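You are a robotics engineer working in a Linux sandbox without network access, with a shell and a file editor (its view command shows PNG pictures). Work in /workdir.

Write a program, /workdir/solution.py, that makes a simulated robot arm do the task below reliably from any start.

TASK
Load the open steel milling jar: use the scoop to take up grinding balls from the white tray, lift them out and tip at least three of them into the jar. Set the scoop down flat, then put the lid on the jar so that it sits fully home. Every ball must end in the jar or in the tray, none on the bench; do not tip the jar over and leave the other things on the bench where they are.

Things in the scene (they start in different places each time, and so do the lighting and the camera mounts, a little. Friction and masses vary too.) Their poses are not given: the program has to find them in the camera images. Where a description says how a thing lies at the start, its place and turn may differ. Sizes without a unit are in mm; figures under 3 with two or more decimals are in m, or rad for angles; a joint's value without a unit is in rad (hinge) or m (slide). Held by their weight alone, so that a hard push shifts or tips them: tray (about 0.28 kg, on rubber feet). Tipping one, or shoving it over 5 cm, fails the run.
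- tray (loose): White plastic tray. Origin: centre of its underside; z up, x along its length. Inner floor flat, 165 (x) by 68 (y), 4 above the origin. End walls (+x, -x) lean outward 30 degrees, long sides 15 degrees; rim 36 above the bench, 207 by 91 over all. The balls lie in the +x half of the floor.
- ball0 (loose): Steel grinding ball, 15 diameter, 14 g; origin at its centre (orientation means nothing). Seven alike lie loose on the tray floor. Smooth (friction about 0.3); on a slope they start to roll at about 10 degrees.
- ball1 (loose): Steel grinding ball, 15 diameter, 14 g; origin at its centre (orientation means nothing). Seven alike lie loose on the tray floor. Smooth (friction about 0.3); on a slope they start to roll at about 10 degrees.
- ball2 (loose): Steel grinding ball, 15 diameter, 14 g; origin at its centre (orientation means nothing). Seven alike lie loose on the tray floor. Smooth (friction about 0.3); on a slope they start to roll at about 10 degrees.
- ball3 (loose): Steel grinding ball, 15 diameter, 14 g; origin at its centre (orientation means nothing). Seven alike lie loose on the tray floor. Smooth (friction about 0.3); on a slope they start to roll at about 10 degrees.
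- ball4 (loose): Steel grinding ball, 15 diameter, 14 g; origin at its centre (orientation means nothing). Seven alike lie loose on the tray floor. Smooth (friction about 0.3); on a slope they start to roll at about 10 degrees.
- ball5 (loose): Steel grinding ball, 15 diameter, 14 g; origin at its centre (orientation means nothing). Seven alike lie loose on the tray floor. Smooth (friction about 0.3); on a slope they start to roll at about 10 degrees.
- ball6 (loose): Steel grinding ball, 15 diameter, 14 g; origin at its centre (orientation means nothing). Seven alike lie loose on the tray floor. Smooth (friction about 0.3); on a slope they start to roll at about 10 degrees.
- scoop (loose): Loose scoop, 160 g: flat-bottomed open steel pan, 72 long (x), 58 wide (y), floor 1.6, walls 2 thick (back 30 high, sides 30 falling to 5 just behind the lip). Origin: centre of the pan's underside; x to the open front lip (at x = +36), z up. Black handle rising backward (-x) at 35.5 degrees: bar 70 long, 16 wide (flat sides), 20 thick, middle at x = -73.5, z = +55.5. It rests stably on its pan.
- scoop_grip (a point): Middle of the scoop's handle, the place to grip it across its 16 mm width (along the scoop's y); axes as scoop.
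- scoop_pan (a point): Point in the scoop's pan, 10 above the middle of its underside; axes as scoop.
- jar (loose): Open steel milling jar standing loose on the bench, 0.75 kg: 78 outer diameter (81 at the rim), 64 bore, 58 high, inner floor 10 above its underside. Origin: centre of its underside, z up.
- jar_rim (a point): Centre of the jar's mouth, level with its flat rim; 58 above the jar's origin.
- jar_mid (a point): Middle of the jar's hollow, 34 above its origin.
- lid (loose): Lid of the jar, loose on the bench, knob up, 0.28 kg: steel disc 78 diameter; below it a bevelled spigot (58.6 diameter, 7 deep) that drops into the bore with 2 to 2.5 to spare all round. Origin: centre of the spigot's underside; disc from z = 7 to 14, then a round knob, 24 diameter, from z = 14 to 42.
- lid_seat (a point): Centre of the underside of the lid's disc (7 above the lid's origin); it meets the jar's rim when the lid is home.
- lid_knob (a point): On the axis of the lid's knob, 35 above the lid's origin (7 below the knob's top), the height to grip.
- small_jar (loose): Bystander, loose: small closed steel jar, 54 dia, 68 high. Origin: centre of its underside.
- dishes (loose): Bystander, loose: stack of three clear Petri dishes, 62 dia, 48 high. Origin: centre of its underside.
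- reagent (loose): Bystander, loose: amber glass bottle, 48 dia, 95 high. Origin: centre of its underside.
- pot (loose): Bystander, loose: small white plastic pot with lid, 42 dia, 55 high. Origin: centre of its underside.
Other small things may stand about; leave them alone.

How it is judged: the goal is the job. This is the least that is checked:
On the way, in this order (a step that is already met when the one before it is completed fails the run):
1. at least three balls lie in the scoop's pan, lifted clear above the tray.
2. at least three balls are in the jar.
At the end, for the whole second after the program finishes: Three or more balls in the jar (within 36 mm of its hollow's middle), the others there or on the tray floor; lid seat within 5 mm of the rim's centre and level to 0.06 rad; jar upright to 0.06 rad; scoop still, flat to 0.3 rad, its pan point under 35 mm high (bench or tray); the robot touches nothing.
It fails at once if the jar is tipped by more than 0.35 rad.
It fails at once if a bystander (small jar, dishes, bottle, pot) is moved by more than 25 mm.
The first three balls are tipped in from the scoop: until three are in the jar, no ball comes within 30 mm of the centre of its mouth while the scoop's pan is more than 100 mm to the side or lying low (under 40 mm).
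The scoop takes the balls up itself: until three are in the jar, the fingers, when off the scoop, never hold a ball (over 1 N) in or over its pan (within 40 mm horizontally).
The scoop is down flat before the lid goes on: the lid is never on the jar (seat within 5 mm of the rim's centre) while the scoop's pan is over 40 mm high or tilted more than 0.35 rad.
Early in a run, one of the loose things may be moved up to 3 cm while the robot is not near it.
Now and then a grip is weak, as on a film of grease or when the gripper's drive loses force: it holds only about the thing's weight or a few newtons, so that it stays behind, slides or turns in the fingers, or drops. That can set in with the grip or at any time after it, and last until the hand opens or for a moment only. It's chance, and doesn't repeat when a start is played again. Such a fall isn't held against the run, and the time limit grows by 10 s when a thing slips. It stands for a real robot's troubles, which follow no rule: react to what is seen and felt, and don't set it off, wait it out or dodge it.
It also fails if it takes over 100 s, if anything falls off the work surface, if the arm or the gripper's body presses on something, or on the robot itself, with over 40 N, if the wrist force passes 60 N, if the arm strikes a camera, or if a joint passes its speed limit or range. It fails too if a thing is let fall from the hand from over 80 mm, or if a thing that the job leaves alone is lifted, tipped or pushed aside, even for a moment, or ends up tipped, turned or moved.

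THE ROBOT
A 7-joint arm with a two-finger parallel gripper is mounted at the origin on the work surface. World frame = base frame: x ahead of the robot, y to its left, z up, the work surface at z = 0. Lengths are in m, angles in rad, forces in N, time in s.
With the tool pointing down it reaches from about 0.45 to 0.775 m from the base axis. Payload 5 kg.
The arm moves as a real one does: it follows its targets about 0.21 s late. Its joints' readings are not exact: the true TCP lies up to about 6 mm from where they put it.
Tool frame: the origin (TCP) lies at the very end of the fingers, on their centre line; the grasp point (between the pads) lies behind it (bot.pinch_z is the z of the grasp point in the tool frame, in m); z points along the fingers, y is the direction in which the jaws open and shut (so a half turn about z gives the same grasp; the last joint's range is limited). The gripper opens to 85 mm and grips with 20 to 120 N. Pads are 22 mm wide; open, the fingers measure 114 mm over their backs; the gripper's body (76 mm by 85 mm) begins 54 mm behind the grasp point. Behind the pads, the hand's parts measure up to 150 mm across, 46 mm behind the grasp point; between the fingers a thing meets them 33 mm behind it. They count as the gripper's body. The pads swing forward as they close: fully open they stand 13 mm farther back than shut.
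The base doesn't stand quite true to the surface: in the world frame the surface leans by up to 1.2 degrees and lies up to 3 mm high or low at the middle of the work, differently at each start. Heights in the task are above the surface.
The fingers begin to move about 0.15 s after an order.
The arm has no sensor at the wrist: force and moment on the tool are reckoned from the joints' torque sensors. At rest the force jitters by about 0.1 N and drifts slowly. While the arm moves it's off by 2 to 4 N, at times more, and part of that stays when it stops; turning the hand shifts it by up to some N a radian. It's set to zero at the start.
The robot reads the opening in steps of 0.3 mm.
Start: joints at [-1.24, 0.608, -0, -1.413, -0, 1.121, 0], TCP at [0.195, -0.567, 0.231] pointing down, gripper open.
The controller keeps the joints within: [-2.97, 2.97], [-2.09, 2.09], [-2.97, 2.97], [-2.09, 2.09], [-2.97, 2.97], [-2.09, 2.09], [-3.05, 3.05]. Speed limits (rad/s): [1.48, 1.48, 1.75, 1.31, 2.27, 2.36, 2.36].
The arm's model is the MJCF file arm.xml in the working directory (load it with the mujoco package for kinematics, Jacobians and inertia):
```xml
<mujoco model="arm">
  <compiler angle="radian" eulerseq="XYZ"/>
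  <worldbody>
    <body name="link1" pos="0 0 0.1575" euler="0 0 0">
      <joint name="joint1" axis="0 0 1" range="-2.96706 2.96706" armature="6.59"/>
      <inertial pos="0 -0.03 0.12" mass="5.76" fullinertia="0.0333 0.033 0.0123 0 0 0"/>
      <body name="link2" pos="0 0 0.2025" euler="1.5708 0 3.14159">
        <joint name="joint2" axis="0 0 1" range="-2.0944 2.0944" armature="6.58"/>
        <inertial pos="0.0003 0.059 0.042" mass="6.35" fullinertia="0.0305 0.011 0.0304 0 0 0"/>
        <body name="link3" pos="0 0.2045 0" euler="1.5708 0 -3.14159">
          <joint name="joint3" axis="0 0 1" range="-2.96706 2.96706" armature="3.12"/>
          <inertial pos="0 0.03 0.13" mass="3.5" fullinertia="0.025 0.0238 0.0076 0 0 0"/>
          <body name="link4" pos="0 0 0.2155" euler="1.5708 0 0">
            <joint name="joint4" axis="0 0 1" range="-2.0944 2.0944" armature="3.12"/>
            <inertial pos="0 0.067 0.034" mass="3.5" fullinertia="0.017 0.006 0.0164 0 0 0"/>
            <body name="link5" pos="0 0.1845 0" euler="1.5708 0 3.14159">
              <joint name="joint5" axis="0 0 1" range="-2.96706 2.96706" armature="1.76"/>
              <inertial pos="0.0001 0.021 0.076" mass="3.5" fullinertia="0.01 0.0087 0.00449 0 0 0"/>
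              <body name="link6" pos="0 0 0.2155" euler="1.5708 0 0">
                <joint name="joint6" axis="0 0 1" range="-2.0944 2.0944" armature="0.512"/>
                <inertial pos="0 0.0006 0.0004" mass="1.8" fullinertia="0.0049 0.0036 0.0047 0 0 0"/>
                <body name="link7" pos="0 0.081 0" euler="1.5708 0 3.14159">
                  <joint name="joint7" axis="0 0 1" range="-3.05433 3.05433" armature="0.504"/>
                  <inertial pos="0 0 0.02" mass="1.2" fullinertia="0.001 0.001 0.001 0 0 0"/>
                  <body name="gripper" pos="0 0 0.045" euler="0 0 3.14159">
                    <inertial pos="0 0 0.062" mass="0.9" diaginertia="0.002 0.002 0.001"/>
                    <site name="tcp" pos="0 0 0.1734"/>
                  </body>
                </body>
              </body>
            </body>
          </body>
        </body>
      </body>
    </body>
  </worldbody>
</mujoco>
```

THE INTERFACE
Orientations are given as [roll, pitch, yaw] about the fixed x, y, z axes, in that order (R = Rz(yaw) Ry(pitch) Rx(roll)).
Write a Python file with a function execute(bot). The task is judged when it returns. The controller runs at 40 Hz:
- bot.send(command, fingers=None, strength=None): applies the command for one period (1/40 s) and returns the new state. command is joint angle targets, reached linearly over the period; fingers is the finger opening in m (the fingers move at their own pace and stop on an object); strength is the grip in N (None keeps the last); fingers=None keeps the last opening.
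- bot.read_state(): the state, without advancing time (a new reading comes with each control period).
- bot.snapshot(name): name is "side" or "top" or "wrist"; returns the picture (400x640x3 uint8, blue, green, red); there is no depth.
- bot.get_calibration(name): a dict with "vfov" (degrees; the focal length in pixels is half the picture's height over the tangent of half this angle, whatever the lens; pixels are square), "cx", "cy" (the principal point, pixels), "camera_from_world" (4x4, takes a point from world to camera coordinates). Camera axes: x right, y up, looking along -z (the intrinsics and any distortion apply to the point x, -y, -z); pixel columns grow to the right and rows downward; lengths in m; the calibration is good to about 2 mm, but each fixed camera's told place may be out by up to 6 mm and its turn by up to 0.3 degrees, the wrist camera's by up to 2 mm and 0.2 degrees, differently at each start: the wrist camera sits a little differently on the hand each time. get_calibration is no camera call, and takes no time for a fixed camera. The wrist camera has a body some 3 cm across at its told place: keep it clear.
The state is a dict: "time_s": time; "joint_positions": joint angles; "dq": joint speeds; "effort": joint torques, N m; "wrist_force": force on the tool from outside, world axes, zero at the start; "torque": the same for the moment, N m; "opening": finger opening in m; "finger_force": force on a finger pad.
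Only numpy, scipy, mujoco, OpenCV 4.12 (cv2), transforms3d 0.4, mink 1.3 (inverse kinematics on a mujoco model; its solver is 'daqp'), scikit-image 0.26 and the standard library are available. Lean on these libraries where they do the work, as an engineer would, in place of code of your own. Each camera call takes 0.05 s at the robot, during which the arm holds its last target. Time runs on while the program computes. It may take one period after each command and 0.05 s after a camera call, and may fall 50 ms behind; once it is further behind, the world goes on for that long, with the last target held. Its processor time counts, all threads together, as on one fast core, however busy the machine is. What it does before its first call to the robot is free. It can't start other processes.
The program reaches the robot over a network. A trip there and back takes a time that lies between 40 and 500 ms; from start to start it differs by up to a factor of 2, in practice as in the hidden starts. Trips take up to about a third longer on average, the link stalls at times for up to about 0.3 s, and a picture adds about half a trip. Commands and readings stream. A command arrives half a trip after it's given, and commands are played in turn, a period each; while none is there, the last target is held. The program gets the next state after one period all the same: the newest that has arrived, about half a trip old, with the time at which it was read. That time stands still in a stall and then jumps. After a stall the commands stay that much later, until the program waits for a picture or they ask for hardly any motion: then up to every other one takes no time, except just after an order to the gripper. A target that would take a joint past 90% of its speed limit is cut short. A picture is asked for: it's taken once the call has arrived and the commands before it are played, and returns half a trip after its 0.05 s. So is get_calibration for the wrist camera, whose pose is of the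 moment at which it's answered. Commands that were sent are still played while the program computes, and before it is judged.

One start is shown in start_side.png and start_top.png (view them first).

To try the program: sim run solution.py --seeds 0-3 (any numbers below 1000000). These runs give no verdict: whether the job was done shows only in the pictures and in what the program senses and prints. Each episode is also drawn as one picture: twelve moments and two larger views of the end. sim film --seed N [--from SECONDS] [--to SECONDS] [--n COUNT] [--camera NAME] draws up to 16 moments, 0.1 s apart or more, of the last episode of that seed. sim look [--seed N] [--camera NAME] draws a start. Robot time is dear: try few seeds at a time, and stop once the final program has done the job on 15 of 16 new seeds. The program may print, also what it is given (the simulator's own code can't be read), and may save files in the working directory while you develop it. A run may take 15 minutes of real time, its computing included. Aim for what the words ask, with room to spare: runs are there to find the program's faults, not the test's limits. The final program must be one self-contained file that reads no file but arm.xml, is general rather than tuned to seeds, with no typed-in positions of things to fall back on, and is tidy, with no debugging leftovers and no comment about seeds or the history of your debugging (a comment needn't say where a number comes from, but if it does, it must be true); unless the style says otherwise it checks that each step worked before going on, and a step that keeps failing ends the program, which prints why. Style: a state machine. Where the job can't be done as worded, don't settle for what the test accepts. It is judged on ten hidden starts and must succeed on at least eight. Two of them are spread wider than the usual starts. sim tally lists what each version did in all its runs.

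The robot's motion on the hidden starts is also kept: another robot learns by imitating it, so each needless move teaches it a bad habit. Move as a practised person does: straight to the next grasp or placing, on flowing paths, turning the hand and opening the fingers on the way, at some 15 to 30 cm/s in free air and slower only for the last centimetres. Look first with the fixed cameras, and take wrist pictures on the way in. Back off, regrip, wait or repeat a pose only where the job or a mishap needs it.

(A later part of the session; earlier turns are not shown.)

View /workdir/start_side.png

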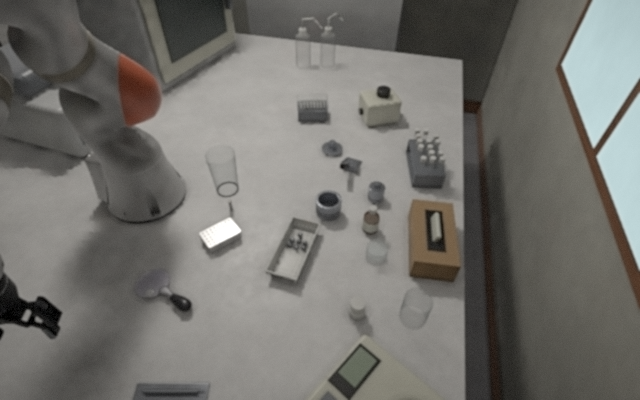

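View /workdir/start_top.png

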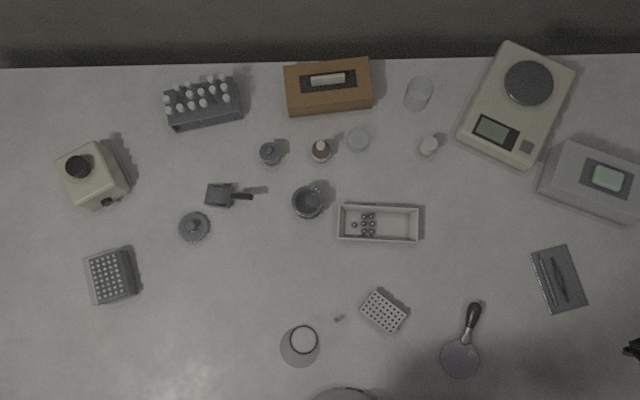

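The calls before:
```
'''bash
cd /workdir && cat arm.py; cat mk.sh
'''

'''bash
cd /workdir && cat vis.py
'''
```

```text


# ---------------------------------------------------------------- the arm

PERIOD = 1 / 40
SPEED_LIMITS = np.array([1.48, 1.48, 1.75, 1.31, 2.27, 2.36, 2.36])
LEAD = 0.11        # s that targets run ahead, to offset part of the arm's lag
BLEND = 0.45       # s over which a path's corners, start and stop are rounded
TURN_RATE = 1.2    # rad/s
TOUCH = 3.0        # N
SHOULDER = np.array([0, 0, 0.36])
WRIST_HEIGHT = 0.281
FAST, CARRY, NEAR, FINE, FEEL = 0.28, 0.2, 0.1, 0.05, 0.007    # m/s


class Arm:
    """Moves the hand and takes pictures. The hand's frame is at the grasp point, with z up the
    fingers and x toward the wrist camera; the jaws close along y."""

    def __init__(self, bot):
        self.bot = bot
        model = mujoco.MjModel.from_xml_path("arm.xml")
        self.commanded, self.measured = mink.Configuration(model), mink.Configuration(model)
        self.tool_task = mink.FrameTask("tcp", "site", 1.0, 0.5, lm_damping=1e-3)
        self.elbow_task = mink.PostureTask(model, [0, 0, 0.02, 0, 0, 0, 0])
        self.elbow_task.set_target(np.zeros(7))
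        self.limits = [mink.ConfigurationLimit(model, min_distance_from_limits=0.03)]
        self.hand_in_tcp = pose((0, 0, bot.pinch_z), roll=np.pi)
        self.lens = bot.get_calibration("wrist")
        self.state = bot.read_state()
        self.commanded.update(self.state["joint_positions"])
        self.last_sent = self.commanded.q
        self.camera_from_hand = self.lens["camera_from_world"] @ self.hand
        self.fingers, self.strength = self.state["opening"], None

    def hand_at(self, configuration):
        return configuration.get_transform_frame_to_world("tcp", "site").as_matrix() @ self.hand_in_tcp

    @property
    def hand(self):
        self.measured.update(self.state["joint_positions"])
        return self.hand_at(self.measured)

    @property
    def target(self):
        return self.hand_at(self.commanded)

    @staticmethod
    def in_reach(hand):
        return 0.42 < np.linalg.norm(apply(hand, WRIST_HEIGHT * UP) - SHOULDER) < 0.805

    def send(self, q):
        """Send joint targets, over several periods if one would be too fast."""
        start = self.last_sent
        n = max(1, int(np.ceil(np.max(np.abs(q - start) / (0.8 * SPEED_LIMITS * PERIOD)))))
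        for i in range(1, n + 1):
            self.state = self.bot.send(start + (q - start) * i / n, self.fingers, self.strength)
        self.last_sent = q

    def hold(self, seconds=PERIOD):
        for _ in range(round(seconds / PERIOD)):
            self.send(self.commanded.q)

    def step(self, hand):
        before = self.commanded.q
        self.tool_task.set_target(mink.SE3.from_matrix(hand @ inv(self.hand_in_tcp)))
        for _ in range(2):
            self.commanded.integrate_inplace(mink.solve_ik(
                self.commanded, [self.tool_task, self.elbow_task], 1.0, "daqp", 1e-6, limits=self.limits), 1.0)
        q = self.commanded.q
        self.send(q + (q - before) * LEAD / PERIOD)

    @staticmethod
    def around_base(start, end):
        """Points from start to end: a straight line, bowed outward if it would pass too near the base."""
        share = np.linspace(0, 1, 13)[1:, None]
        points = start + share * (end - start)
        radii = np.hypot(points[:, 0], points[:, 1])
        least = min(0.47, np.hypot(*start[:2]), radii[-1])
        bow = 4 * share[:, 0] * (1 - share[:, 0])
        points[:, :2] *= (1 + bow * max(0, least - radii.min()) / radii)[:, None]
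        return points

    def move(self, legs, frame=np.eye(4), until=None, blend=BLEND):
        """Take a frame fixed to the hand through (pose, speed) legs without stopping between them.
        until(leg) is asked each period; returns True if it ended the move."""
        def coordinates(T):
            roll, pitch, yaw = Rotation.from_matrix(T[:3, :3]).as_euler("xyz")
            return np.r_[T[:3, 3], bearing(T) + wrap(yaw - bearing(T)), pitch, roll]

        knots, times, ends = [coordinates(self.target @ frame)], [0.0], []
        for T, speed in legs:
            for knot in self.around_base(knots[-1], coordinates(T)):
                change = knot - knots[-1]
                times.append(times[-1] + max(np.linalg.norm(change[:3]) / speed,
                                             np.linalg.norm(change[3:]) / min(TURN_RATE, 12 * speed), 1e-3))
                knots.append(knot)
            ends.append(times[-1])
        clock = np.arange(-blend / 2 + 2 * PERIOD, times[-1] + blend / 2, PERIOD)
        window = signal.windows.hann(round(blend / PERIOD) + 1)
        path = np.array([np.interp(clock, times, column) for column in np.transpose(knots)]).T
        path = ndimage.convolve1d(path, window / window.sum(), axis=0, mode="nearest")
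        for t, point in zip(clock, path):
            self.step(pose(point[:3], *point[3:]) @ inv(frame))
            if until and until(np.searchsorted(ends[:-1], t)):
                return True
        self.hold()
        return False

    def lower(self, legs, frame, watch=None):
        """A move whose last leg is a slow descent that stops on contact; watch() is called until then.
        Returns whether it touched."""
        forces = []

        def touched(leg):
            if leg < len(legs) - 1:
                return watch and watch()
            for _ in range(20):
                if len(forces) < 3 or self.state["time_s"] > forces[-3][0]:
                    break
                self.hold()    # the link has stalled: don't press on unseeing
            forces.append((self.state["time_s"], self.state["wrist_force"][2]))
            recent = [force for _, force in forces[-14:]]
            return len(recent) > 6 and np.mean(recent[-2:]) - np.median(recent[:-4]) > TOUCH

        if not self.move(legs, frame, touched):
            self.hold(0.15)
            if not touched(len(legs)):
                return False
        self.commanded.update(self.state["joint_positions"])
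        self.hold()
        return True

    def set_fingers(self, opening, strength=None):
        self.fingers, self.strength = opening, strength

    def wait_for_fingers(self):
        """Wait until the fingers have reached their opening or stopped on something."""
        openings = []
        for _ in range(100):
            self.hold()
            openings.append(self.state["opening"])
            if abs(openings[-1] - self.fingers) < 2 * MM:
                break
            if self.state["finger_force"] > 0.3 and len(openings) > 4 and np.ptp(openings[-4:]) < 0.4 * MM:
                break
        return openings[-1]

    def look(self):
        """A wrist picture, with the fingers masked out."""
        self.hold(0.1)
        image = self.bot.snapshot("wrist")
        self.state = self.bot.read_state()
        hand = self.hand
        view = View(image, self.lens, self.camera_from_hand @ inv(hand))
        gap = self.state["opening"] / MM / 2
        for side in (1, -1):
            finger = [(x, side * (gap + y), z) for x in (-12, 12) for y, z in ((0, -20), (9, -20), (0, 20), (16, 0))]
            linkage = [(x, side * y, z) for x in (-20, 20) for y, z in ((gap, 15), (gap + 24, 15), (0, 55), (78, 55))]
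            for part in (finger, linkage):
                view.hide(apply(hand, np.array(part) * MM))
        return view

    def overview(self):
        """A picture from the top camera, with the arm masked out."""
        view = View(self.bot.snapshot("top"), self.bot.get_calibration("top"))
        self.state = self.bot.read_state()
        hand = self.hand
        joints = [*self.measured.data.xpos[1:], hand[:3, 3]]
        girth = ring(105, 0, n=12)[:, :3]
        for a, b in zip(joints, joints[1:]):
            view.hide(np.vstack([a + girth, b + girth]))
        return view
cat vis.py arm.py job.py > build.py
grep -v '#DBG' build.py | python -c "
import sys,re
print(re.sub(r'\n{4,}','\n\n\n',sys.stdin.read()),end='')" > solution.py
```

```text
"""Load a milling jar with grinding balls from a tray, using a scoop, and put its lid on."""
from collections import Counter
from copy import deepcopy
from dataclasses import dataclass
from functools import cached_property

import cv2
import mink
import mujoco
import numpy as np
from scipy import ndimage, signal
from scipy.optimize import least_squares
from scipy.spatial import ConvexHull, cKDTree
from scipy.spatial.transform import Rotation

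cv2.setNumThreads(1)

MM = 1e-3
DEG = np.pi / 180
UP = np.array([0.0, 0.0, 1.0])


# ---------------------------------------------------------------- poses

def pose(position=(0, 0, 0), yaw=0.0, pitch=0.0, roll=0.0):
    """A 4x4 pose. Positive pitch dips the x axis."""
    T = np.eye(4)
    T[:3, :3] = Rotation.from_euler("xyz", [roll, pitch, yaw]).as_matrix()
    T[:3, 3] = position
    return T


def inv(T):
    return np.linalg.inv(T)


def apply(T, points):
    return np.asarray(points) @ T[:3, :3].T + T[:3, 3]


def heading(T):
    return np.arctan2(T[1, 0], T[0, 0])


def bearing(T):
    return np.arctan2(T[1, 3], T[0, 3])


def wrap(angle):
    return (angle + np.pi) % (2 * np.pi) - np.pi


def raised(T, height):
    return pose(height * UP) @ T


def upright(T, yaw=None):
    return pose(T[:3, 3], heading(T) if yaw is None else yaw)


def at(origin, x, z, pitch=0, y=0):
    """A pose in a thing's frame, in mm and degrees."""
    return origin @ pose(np.array([x, y, z]) * MM, pitch=pitch * DEG)


def tilt_of(T):
    return np.arccos(np.clip(T[2, 2], -1, 1))


def pitch_of(T):
    return np.arctan2(-T[2, 0], T[2, 2])


def apart(A, B):
    return np.linalg.norm(A[:2, 3] - B[:2, 3])


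def shifted_poses(T, shifts):
    poses = np.tile(T, (len(shifts), 1, 1))
    poses[:, :3, 3] += shifts
    return poses


def spread(across, height, tilt, yaw):
    """How far a pose may be out in x, y, z, roll, pitch and yaw."""
    return np.array([across, across, height, tilt, tilt, yaw])


# ---------------------------------------------------------------- outlines of the things
# An outline is an array with one row per edge sample: point, tangent, shade. Seen from above,
# the left of the tangent is the lighter side (shade +1), the darker (-1) or either (0).

def line(a, b, shade=0, spacing=7.0):
    a, b = np.array(a, float), np.array(b, float)
    length = np.linalg.norm(b - a)
    n = max(2, round(length / spacing))
    points = a + np.outer((np.arange(n) + 0.5) / n, b - a)
    return np.c_[points * MM, np.tile((b - a) / length, (n, 1)), np.full(n, shade)]


def ring(radius, z, shade=0, n=40):
    angle = np.arange(n) * 2 * np.pi / n
    c, s = np.cos(angle), np.sin(angle)
    return np.c_[radius * MM * c, radius * MM * s, np.full(n, z * MM), -s, c, np.zeros(n), np.full(n, shade)]


def rectangle(length, width, z, shade=0):
    corners = [(x * length / 2, y * width / 2, z) for x, y in ((1, -1), (1, 1), (-1, 1), (-1, -1))]
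    return np.vstack([line(corners[i - 1], corners[i], shade, 10 if i % 2 == 0 else 6) for i in range(4)])


BALL_RADIUS = 7.5 * MM
FAR = 0.6    # from farther than this, thin rims blur into one edge
HANDLE_SLOPE = 35.5 * DEG
SCOOP_GRIP = np.array([-73.5, 0, 55.5]) * MM
LIP_EDGE = line((36, -27, 1), (36, 27, 1), 0, 3.5)


def on_handle(along, y, above):
    c, s = np.cos(HANDLE_SLOPE), np.sin(HANDLE_SLOPE)
    return SCOOP_GRIP / MM + (-c * along + s * above, y, s * along + c * above)


def handle_end(eye, along):
    """Where the line of sight grazes one of the handle's rounded ends."""
    end = np.sign(along)
    sight = on_handle(along, 0, 0) - eye * (1, 0, 1) / MM
    outward = end * np.array([sight[2], 0, -sight[0]]) / np.linalg.norm(sight)
    corner = max((on_handle(along - 3 * end, 0, above) for above in (-7, 7)), key=lambda p: p @ outward)
    point, half_width = corner + 3 * outward, np.array([0, 5 * end, 0])
    return line(point + half_width, point - half_width, -1, 0.6)


def scoop_outline(eye):
    """The handle's outline is its lower edge on a side that faces the eye, else its upper edge."""
    left, right = (-7 if side * eye[1] > 8 * MM else 7 for side in (1, -1))
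    edges = [LIP_EDGE, line(on_handle(-30, 7.4, left), on_handle(30, 7.4, left), -1, 5),
             line(on_handle(30, -7.4, right), on_handle(-30, -7.4, right), -1, 5)]
    if eye[2] > FAR:
        walls = [(28, 29, 6), (-36, 29, 30), (-36, -29, 30), (28, -29, 6)]
        return np.vstack(edges + [line(a, b) for a, b in zip(walls, walls[1:])])
    sides = [line((26, 29, 7), (-32, 29, 29)), line((-32, -29, 29), (26, -29, 7))]
    back = [line((x, 25, 30), (x, -25, 30), shade, 5) for x, shade in ((-36.3, 0), (-33.9, -1))]
    return np.vstack(edges + sides + back + [handle_end(eye, -33), handle_end(eye, 35)])


def tray_outline(eye):
    if eye[2] > FAR:
        return np.vstack([rectangle(208, 92, 36), rectangle(197, 81, 36, -1), rectangle(165, 68, 4)])
    return np.vstack([rectangle(207, 91, 36), rectangle(198.4, 82.4, 36, -1), rectangle(165, 68, 4)])


def jar_outline(eye):
    return np.vstack([ring(32.3, 58, -1, 60), ring(40.5, 56, n=30)])


def facing(circle, eye):
    """Which samples of a ring lie on the side of its cylinder that the eye can see."""
    return np.sum((eye[:2] - circle[:, :2]) * circle[:, :2], axis=1) > 0


def lid_outline(eye):
    """Where the disc's side shows, the outline is its lower edge."""
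    disc, underside, knob_foot = ring(38.8, 13.5, n=48), ring(38.8, 7.5, n=48), ring(12, 14, n=20)
    disc[facing(disc, eye)] = underside[facing(disc, eye)]
    return np.vstack([disc, ring(11.7, 42, n=24), knob_foot[facing(knob_foot, eye)]])


@dataclass
class Shape:
    """How a thing looks: its outline, and points that are off the bench's colour, on it, or black."""
    outline: callable
    coloured: np.ndarray = ()
    bare: np.ndarray = ()
    black: np.ndarray = ()
    chamfer: float = 0.0    # how far the light can move its outline in or out


SCOOP = Shape(scoop_outline, rectangle(56, 42, 10)[::2], rectangle(90, 76, 10)[::3],
              line(on_handle(-30, 0, 10), on_handle(30, 0, 10)))
TRAY = Shape(tray_outline)
JAR = Shape(jar_outline, ring(33, 58, n=16), ring(52, 40, n=16), ring(22, 58, n=8), chamfer=0.3 * MM)
LID = Shape(lid_outline, ring(33, 14, n=16), ring(48, 14, n=16), chamfer=0.6 * MM)


# ---------------------------------------------------------------- pictures

SPOKES = ring(1 / MM, 0, n=16)[:, :2]


def strongest(pixels, scores, least, spacing):
    """The best-scoring pixels, no two of them closer than the spacing."""
    found = []
    while scores.max(initial=0) > least:
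        found.append(pixels[scores.argmax()])
        scores = scores * (np.linalg.norm(pixels - found[-1], axis=1) >= spacing)
    return np.reshape(found, (-1, 2))


def focal_length(calibration):
    return 200 / np.tan(calibration["vfov"] * DEG / 2)


class View:
    """One picture and the camera that took it."""

    def __init__(self, image, calibration, camera_from_world=None):
        self.image = image
        self.from_world = calibration["camera_from_world"] if camera_from_world is None else camera_from_world
        self.eye = inv(self.from_world)[:3, 3]
        self.focal = focal_length(calibration)
        self.centre = np.array([calibration["cx"], calibration["cy"]])
        log = np.log(image.astype(np.float32) + 12)
        mixed = cv2.transform(log, np.array([[1 / 3, 1 / 3, 1 / 3], [1, -0.5, -0.5], [0, 0.87, -0.87]]))
        self.tone = cv2.GaussianBlur(mixed[..., 0], (0, 0), 0.6)
        self.chroma = cv2.GaussianBlur(mixed[..., 1:], (0, 0), 1.2)
        self.mixed = mixed
        self.clear = np.zeros(image.shape[:2], np.uint8)
        self.clear[2:-2, 2:-2] = 1

    @cached_property
    def contrast(self):
        """How far each pixel is off the colour of the bench around it, and how black (both 0 to 1)."""
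        size = self.tone.shape[::-1]
        cell = max(8, 20 * MM * self.focal / self.eye[2])
        small = cv2.resize(self.mixed, None, fx=1 / cell, fy=1 / cell, interpolation=cv2.INTER_AREA)
        bench = cv2.resize(ndimage.median_filter(small, (13, 13, 1)), size)
        tint = cv2.magnitude(self.chroma[..., 0] - bench[..., 1], self.chroma[..., 1] - bench[..., 2])
        return np.clip((tint - 0.008) / 0.015, 0, 1), np.clip(bench[..., 0] - self.tone, 0, 1)

    def project(self, points):
        p = apply(self.from_world, points)
        return self.centre + self.focal * p[..., :2] * (1, -1) / np.maximum(-p[..., 2:], 1e-3)

    def hide(self, points, margin=3):
        """Ignore the part of the picture that the hull of these points covers."""
        hull = cv2.convexHull(np.round(self.project(points)).astype(np.int32))
        cv2.fillConvexPoly(self.clear, hull, 0)
        cv2.polylines(self.clear, [hull], True, 0, 2 * margin)

    @staticmethod
    def sample(layer, pixels, border=cv2.BORDER_REPLICATE):
        pixels = pixels.astype(np.float32)
        flat = pixels.reshape(len(pixels), -1, 2)
        values = cv2.remap(layer, flat, None, cv2.INTER_LINEAR, borderMode=border)
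        return values.reshape(pixels.shape[:-1] + layer.shape[2:])

    def search(self, shape, centre, reach, yaws, step, attitude=np.eye(4)):
        """Score a thing, lying in a given attitude, over a grid of places and turns about a centre.

        Returns the grid of places, and for each the best score (0 to 1) and its yaw."""
        edges = shape.outline(apply(inv(attitude), self.eye * UP))
        edges = np.c_[apply(attitude, edges[:, :3]), edges[:, 3:6] @ attitude[:3, :3].T, edges[:, 6]]
        pad = int((np.hypot(edges[:, 0], edges[:, 1]).max() + 15 * MM) / step) + 2
        nx, ny = (int(r / step) for r in reach)
        grid = np.stack(np.meshgrid(np.arange(-nx - pad, nx + pad + 1), np.arange(-ny - pad, ny + pad + 1),
                                    [0], indexing="ij"), -1)[:, :, 0] * step + centre
        level_step = 10 * MM
        levels = np.round(edges[:, 2] / level_step).astype(int)
        slopes, responses = {}, {}
        for level in set(levels):
            pixels = self.project(grid + edges[levels == level, 2].mean() * UP)
            tone = self.sample(self.tone, pixels)
            gx, gy = (cv2.Sobel(tone, -1, *order, scale=0.25) for order in ((0, 1), (1, 0)))
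            gain = self.sample(self.clear, pixels, cv2.BORDER_CONSTANT) / np.sqrt(gx * gx + gy * gy + 0.08 ** 2)
            slopes[level] = gx * gain, gy * gain

        def response(level, sector, signed):
            if (level, sector, signed) not in responses:
                gx, gy = slopes[level]
                c, s = np.float32(np.cos(sector * np.pi / 12)), np.float32(np.sin(sector * np.pi / 12))
                across, along = gy * c - gx * s, gx * c + gy * s
                responses[level, sector, signed] = (across if signed else np.abs(across)) - 0.7 * np.abs(along)
            return responses[level, sector, signed]

        tint, black = self.contrast
        patches = []
        for points, layer, weight in ((shape.coloured, tint, 0.4), (shape.bare, tint, -0.3), (shape.black, black, 0.4)):
            if len(points):
                points = apply(attitude, points[:, :3])
                pixels = self.project(grid + points[:, 2].mean() * UP)
                seen = self.sample(self.clear, pixels, cv2.BORDER_CONSTANT)
                patches.append((points, self.sample(layer, pixels) * seen * np.float32(weight / len(points))))

        def shifted(layer, cell):
            return layer[cell[0]:cell[0] + 2 * nx + 1, cell[1]:cell[1] + 2 * ny + 1]

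        def cells(points, yaw):
            return np.round(apply(pose(yaw=yaw), points[:, :3])[:, :2] / step).astype(int) + pad

        scores = np.zeros((len(yaws), 2 * nx + 1, 2 * ny + 1), np.float32)
        for score, yaw in zip(scores, yaws):
            direction = np.arctan2(edges[:, 4], edges[:, 3]) + yaw + np.pi * (edges[:, 6] < 0)
            sectors = np.round(direction * 12 / np.pi).astype(int)
            for cell, level, sector, signed in zip(cells(edges, yaw), levels, sectors, edges[:, 6] != 0):
                score += shifted(response(level, sector % (24 if signed else 12), signed), cell)
            score /= len(edges)
            for points, layer in patches:
                for cell in cells(points, yaw):
                    score += shifted(layer, cell)
        return grid[pad:-pad, pad:-pad], scores.max(0), np.asarray(yaws)[scores.argmax(0)]

    def best_of(self, shape, poses, costs=0):
        """Of several nearby poses, the one whose outline lies best on the picture's edges."""
        edges = shape.outline(apply(inv(poses[0]), self.eye))
        points = np.einsum("nij,mj->nmi", poses[:, :3, :3], edges[:, :3], optimize=True) + poses[:, None, :3, 3]
        tangents = np.einsum("nij,mj->nmi", poses[:, :3, :3], edges[:, 3:6], optimize=True)
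        pixels = self.project(points)
        along = self.project(points + MM * tangents) - pixels
        left = along[..., ::-1] * (1, -1) / np.linalg.norm(along, axis=2, keepdims=True)
        rise = self.sample(self.tone, pixels + 1.2 * left) - self.sample(self.tone, pixels - 1.2 * left)
        strength = np.where(edges[:, 6] == 0, np.abs(rise), np.maximum(rise * edges[:, 6], 0))
        seen = self.sample(self.clear, pixels, cv2.BORDER_CONSTANT)
        return poses[np.argmax(np.where(seen, strength / (strength + 0.15), 0.3).mean(axis=1) - costs)]

    def locate(self, shape, guess, reach, turn=0.0, height=6 * MM, tilt=0.3 * DEG):
        """Find a thing within reach and turn of a guess, whose height and tilt may be out by about
        as much as given. Returns its pose and the fit's quality."""
        attitude = inv(upright(guess)) @ guess
        yaws = heading(guess) + np.arange(-turn, turn + 1e-6, max(2 * DEG, turn / 36))
        step = max(1.5 * MM, reach / 50)
        places, scores, turns = self.search(shape, guess[:3, 3], (reach, reach), yaws, step, attitude)
        nudges = np.array([(x, y, 0) for x in range(-3, 4) for y in range(-3, 4)]) * MM
        sigma = spread(4 * MM, height, tilt, 3 * DEG)
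        # Rims and shadows make false fits nearby and at other distances, so start from several.
        fits = []
        for _ in range(4):
            best = np.unravel_index(scores.argmax(), scores.shape)
            sight = (self.eye - places[best]) / (self.eye - places[best])[2]
            for depth in np.arange(-2, 3) * 5 * MM if height > 3 * MM else [0]:
                starts = shifted_poses(pose(places[best], turns[best]) @ attitude, nudges + depth * sight)
                fits.append(self.fit(shape, self.best_of(shape, starts), sigma, (4, 3, 2)))
            found = max(fits, key=lambda fit: fit[1] - 0.015 * ((fit[0][2, 3] - guess[2, 3]) / height) ** 2)
            score = scores[best]
            scores[np.linalg.norm(places - places[best], axis=2) < 7 * MM] = -1
            if found[1] > 0.8 or scores.max() < 0.7 * score:
                break
        return found

    def fit(self, shape, start, sigma, reaches=(5, 3, 2)):
        """Refine a pose on the picture's edges. sigma: how far each of x, y, z, roll, pitch, yaw
        may be out. Returns the pose and the share of the unhidden outline that lies on an edge."""
        edges = shape.outline(apply(inv(start), self.eye))
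        swell = shape.chamfer * self.focal / np.linalg.norm(self.eye - start[:3, 3])
        x = np.zeros(7)

        def moved(x):
            return start @ pose(x[:3] * sigma[:3], *(x[3:6] * sigma[3:])[::-1])

        for reach in reaches:
            T = moved(x)
            pixels = self.project(apply(T, edges[:, :3]))
            seen = self.sample(self.clear, pixels, cv2.BORDER_CONSTANT) > 0
            if seen.sum() < 10:
                return start, 0.0
            points, shade, pixels = edges[seen, :3], edges[seen, 6:], pixels[seen]
            along = self.project(apply(T, points + MM * edges[seen, 3:6])) - pixels
            along /= np.linalg.norm(along, axis=1, keepdims=True)
            left = np.c_[along[:, 1], -along[:, 0]]
            offsets = np.arange(-reach - 0.75, reach + 0.8, 0.25)
            patch = (pixels[:, None, None] + offsets[:, None, None] * left[:, None, None]
                     + np.arange(-2, 3)[:, None] * along[:, None, None])
            tone, chroma = (self.sample(layer, patch).mean(axis=2) for layer in (self.tone, self.chroma))
            rise, offsets = tone[:, 6:] - tone[:, :-6], offsets[3:-3]
            tint = np.linalg.norm(chroma[:, 6:] - chroma[:, :-6], axis=2)
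            strength = np.where(shade == 0, np.hypot(rise, 4 * tint), np.maximum(rise * shade, 0))
            peaks = strength * (strength == ndimage.maximum_filter1d(strength, 3, axis=1))
            peaks[:, [0, -1]] = 0
            best = (np.sqrt(peaks) * np.exp(-0.5 * (offsets / reach) ** 2)).argmax(axis=1)
            peak = peaks[np.arange(len(best)), best]
            weight = peak / (peak + 0.04)
            targets = pixels + offsets[best, None] * left

            def misses(x):
                return ((self.project(apply(moved(x), points)) - targets) * left).sum(axis=1) + x[6] * swell

            for _ in range(2):
                robust = weight / np.sqrt(1 + (misses(x) / (0.25 * reach)) ** 2)
                x = least_squares(lambda x: np.r_[misses(x) * robust, x], x, method="lm", max_nfev=2).x
        return moved(x), np.sum((np.abs(misses(x)) < 1) & (peak > 0.025)) / max(len(peak), 0.3 * len(edges))

    def step_across(self, points):
        """The largest step in tone, within two pixels, that runs all along a level line of the picture."""
        tone = self.sample(self.tone, self.project(points)[:, None] + np.outer(np.arange(-3, 3.1, 0.5), (0, 1)))
        return np.abs(np.median(tone[:, 4:] - tone[:, :-4], axis=0)).max()

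    def out_of_round(self, lid):
        """How much longer than wide the outermost edge about a lid is."""
        radii = np.arange(33, 50, 0.35)
        pixels = self.project(apply(lid, np.stack([ring(r, 10, n=48)[:, :3] for r in radii], axis=1)))
        tone = self.sample(self.tone, pixels)
        edge = np.abs(tone[:, 4:] - tone[:, :-4]) * self.sample(self.clear, pixels)[:, 4:] > 0.07
        outermost = ndimage.median_filter(np.where(edge, radii[2:-2], 39).max(axis=1), 7, mode="wrap")
        return np.ptp(outermost[:24] + outermost[24:]) * MM

    def balls(self, region, least=0.42, on_light=False):
        """Pixels of the balls whose centres lie in the hull of a region's points."""
        radius = self.focal * BALL_RADIUS / -apply(self.from_world, region.mean(axis=0))[2]
        hull = cv2.convexHull(np.round(self.project(region)).astype(np.int32))
        inside = cv2.fillConvexPoly(np.zeros_like(self.clear), hull, 1) & self.clear
        rows, columns = np.nonzero(inside)
        centres = np.c_[columns, rows]
        if not len(centres):
            return centres
        smooth = cv2.GaussianBlur(self.tone, (0, 0), radius / 10)
        core, flank, rim, around = (self.sample(smooth, centres[:, None] + share * radius * SPOKES)
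                                    for share in (0.25, 0.55, 0.9, 1.5))
        # A ball is a dome of light that darkens toward its edge on all sides.
        fall = np.tanh((flank - rim) / 0.15) + np.tanh((core.mean(axis=1, keepdims=True) - rim) / 0.3)
        score = np.sort(fall, axis=1)[:, :10].mean(axis=1) / 2
        if on_light:
            score = (score + np.sort(np.tanh((around - rim) / 0.3), axis=1)[:, :12].mean(axis=1)) / 2
        return strongest(centres, score, least, 1.6 * radius)

    def on_plane(self, pixels, z):
        """Where the lines of sight through pixels meet a level plane."""
        xy = (np.asarray(pixels) - self.centre) / self.focal * (1, -1)
        rays = np.concatenate([xy, -np.ones_like(xy[..., :1])], axis=-1) @ self.from_world[:3, :3]
        return self.eye + rays * (z - self.eye[2]) / rays[..., 2:]

    def new_balls(self, earlier, nearest, farthest):
        """Places, within given distances of the base, of balls where earlier pictures show bare bench.
        From a fixed camera a ball is a dark ring on a lighter ground."""
        radius = self.focal * BALL_RADIUS / self.eye[2]

        def steps(view, pixels):
            rim, around = (self.sample(view.tone, pixels[:, None] + r * radius * SPOKES) for r in (0.8, 1.9))
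            return np.sort(around - rim, axis=1)

        darker = cv2.GaussianBlur(self.tone, (0, 0), 2 * radius) - cv2.GaussianBlur(self.tone, (0, 0), 0.6 * radius)
        pixels = np.argwhere(darker * self.clear > 0.02)[:, ::-1]
        distances = np.linalg.norm(self.on_plane(pixels, BALL_RADIUS)[:, :2], axis=1)
        pixels = pixels[(distances > nearest) & (distances < farthest)][:32000]    # as many as cv2.remap takes
        print("    candidates", len(pixels))  #DBG
        now = steps(self, pixels)[:, :12].mean(axis=1)
        then = np.max([np.abs(steps(view, pixels))[:, 4:12].mean(axis=1) * view.clear[pixels[:, 1], pixels[:, 0]]
                       for view in earlier], axis=0)
        return self.on_plane(strongest(pixels, now * (now > 2.5 * then), 0.11, 2 * radius), BALL_RADIUS)
```

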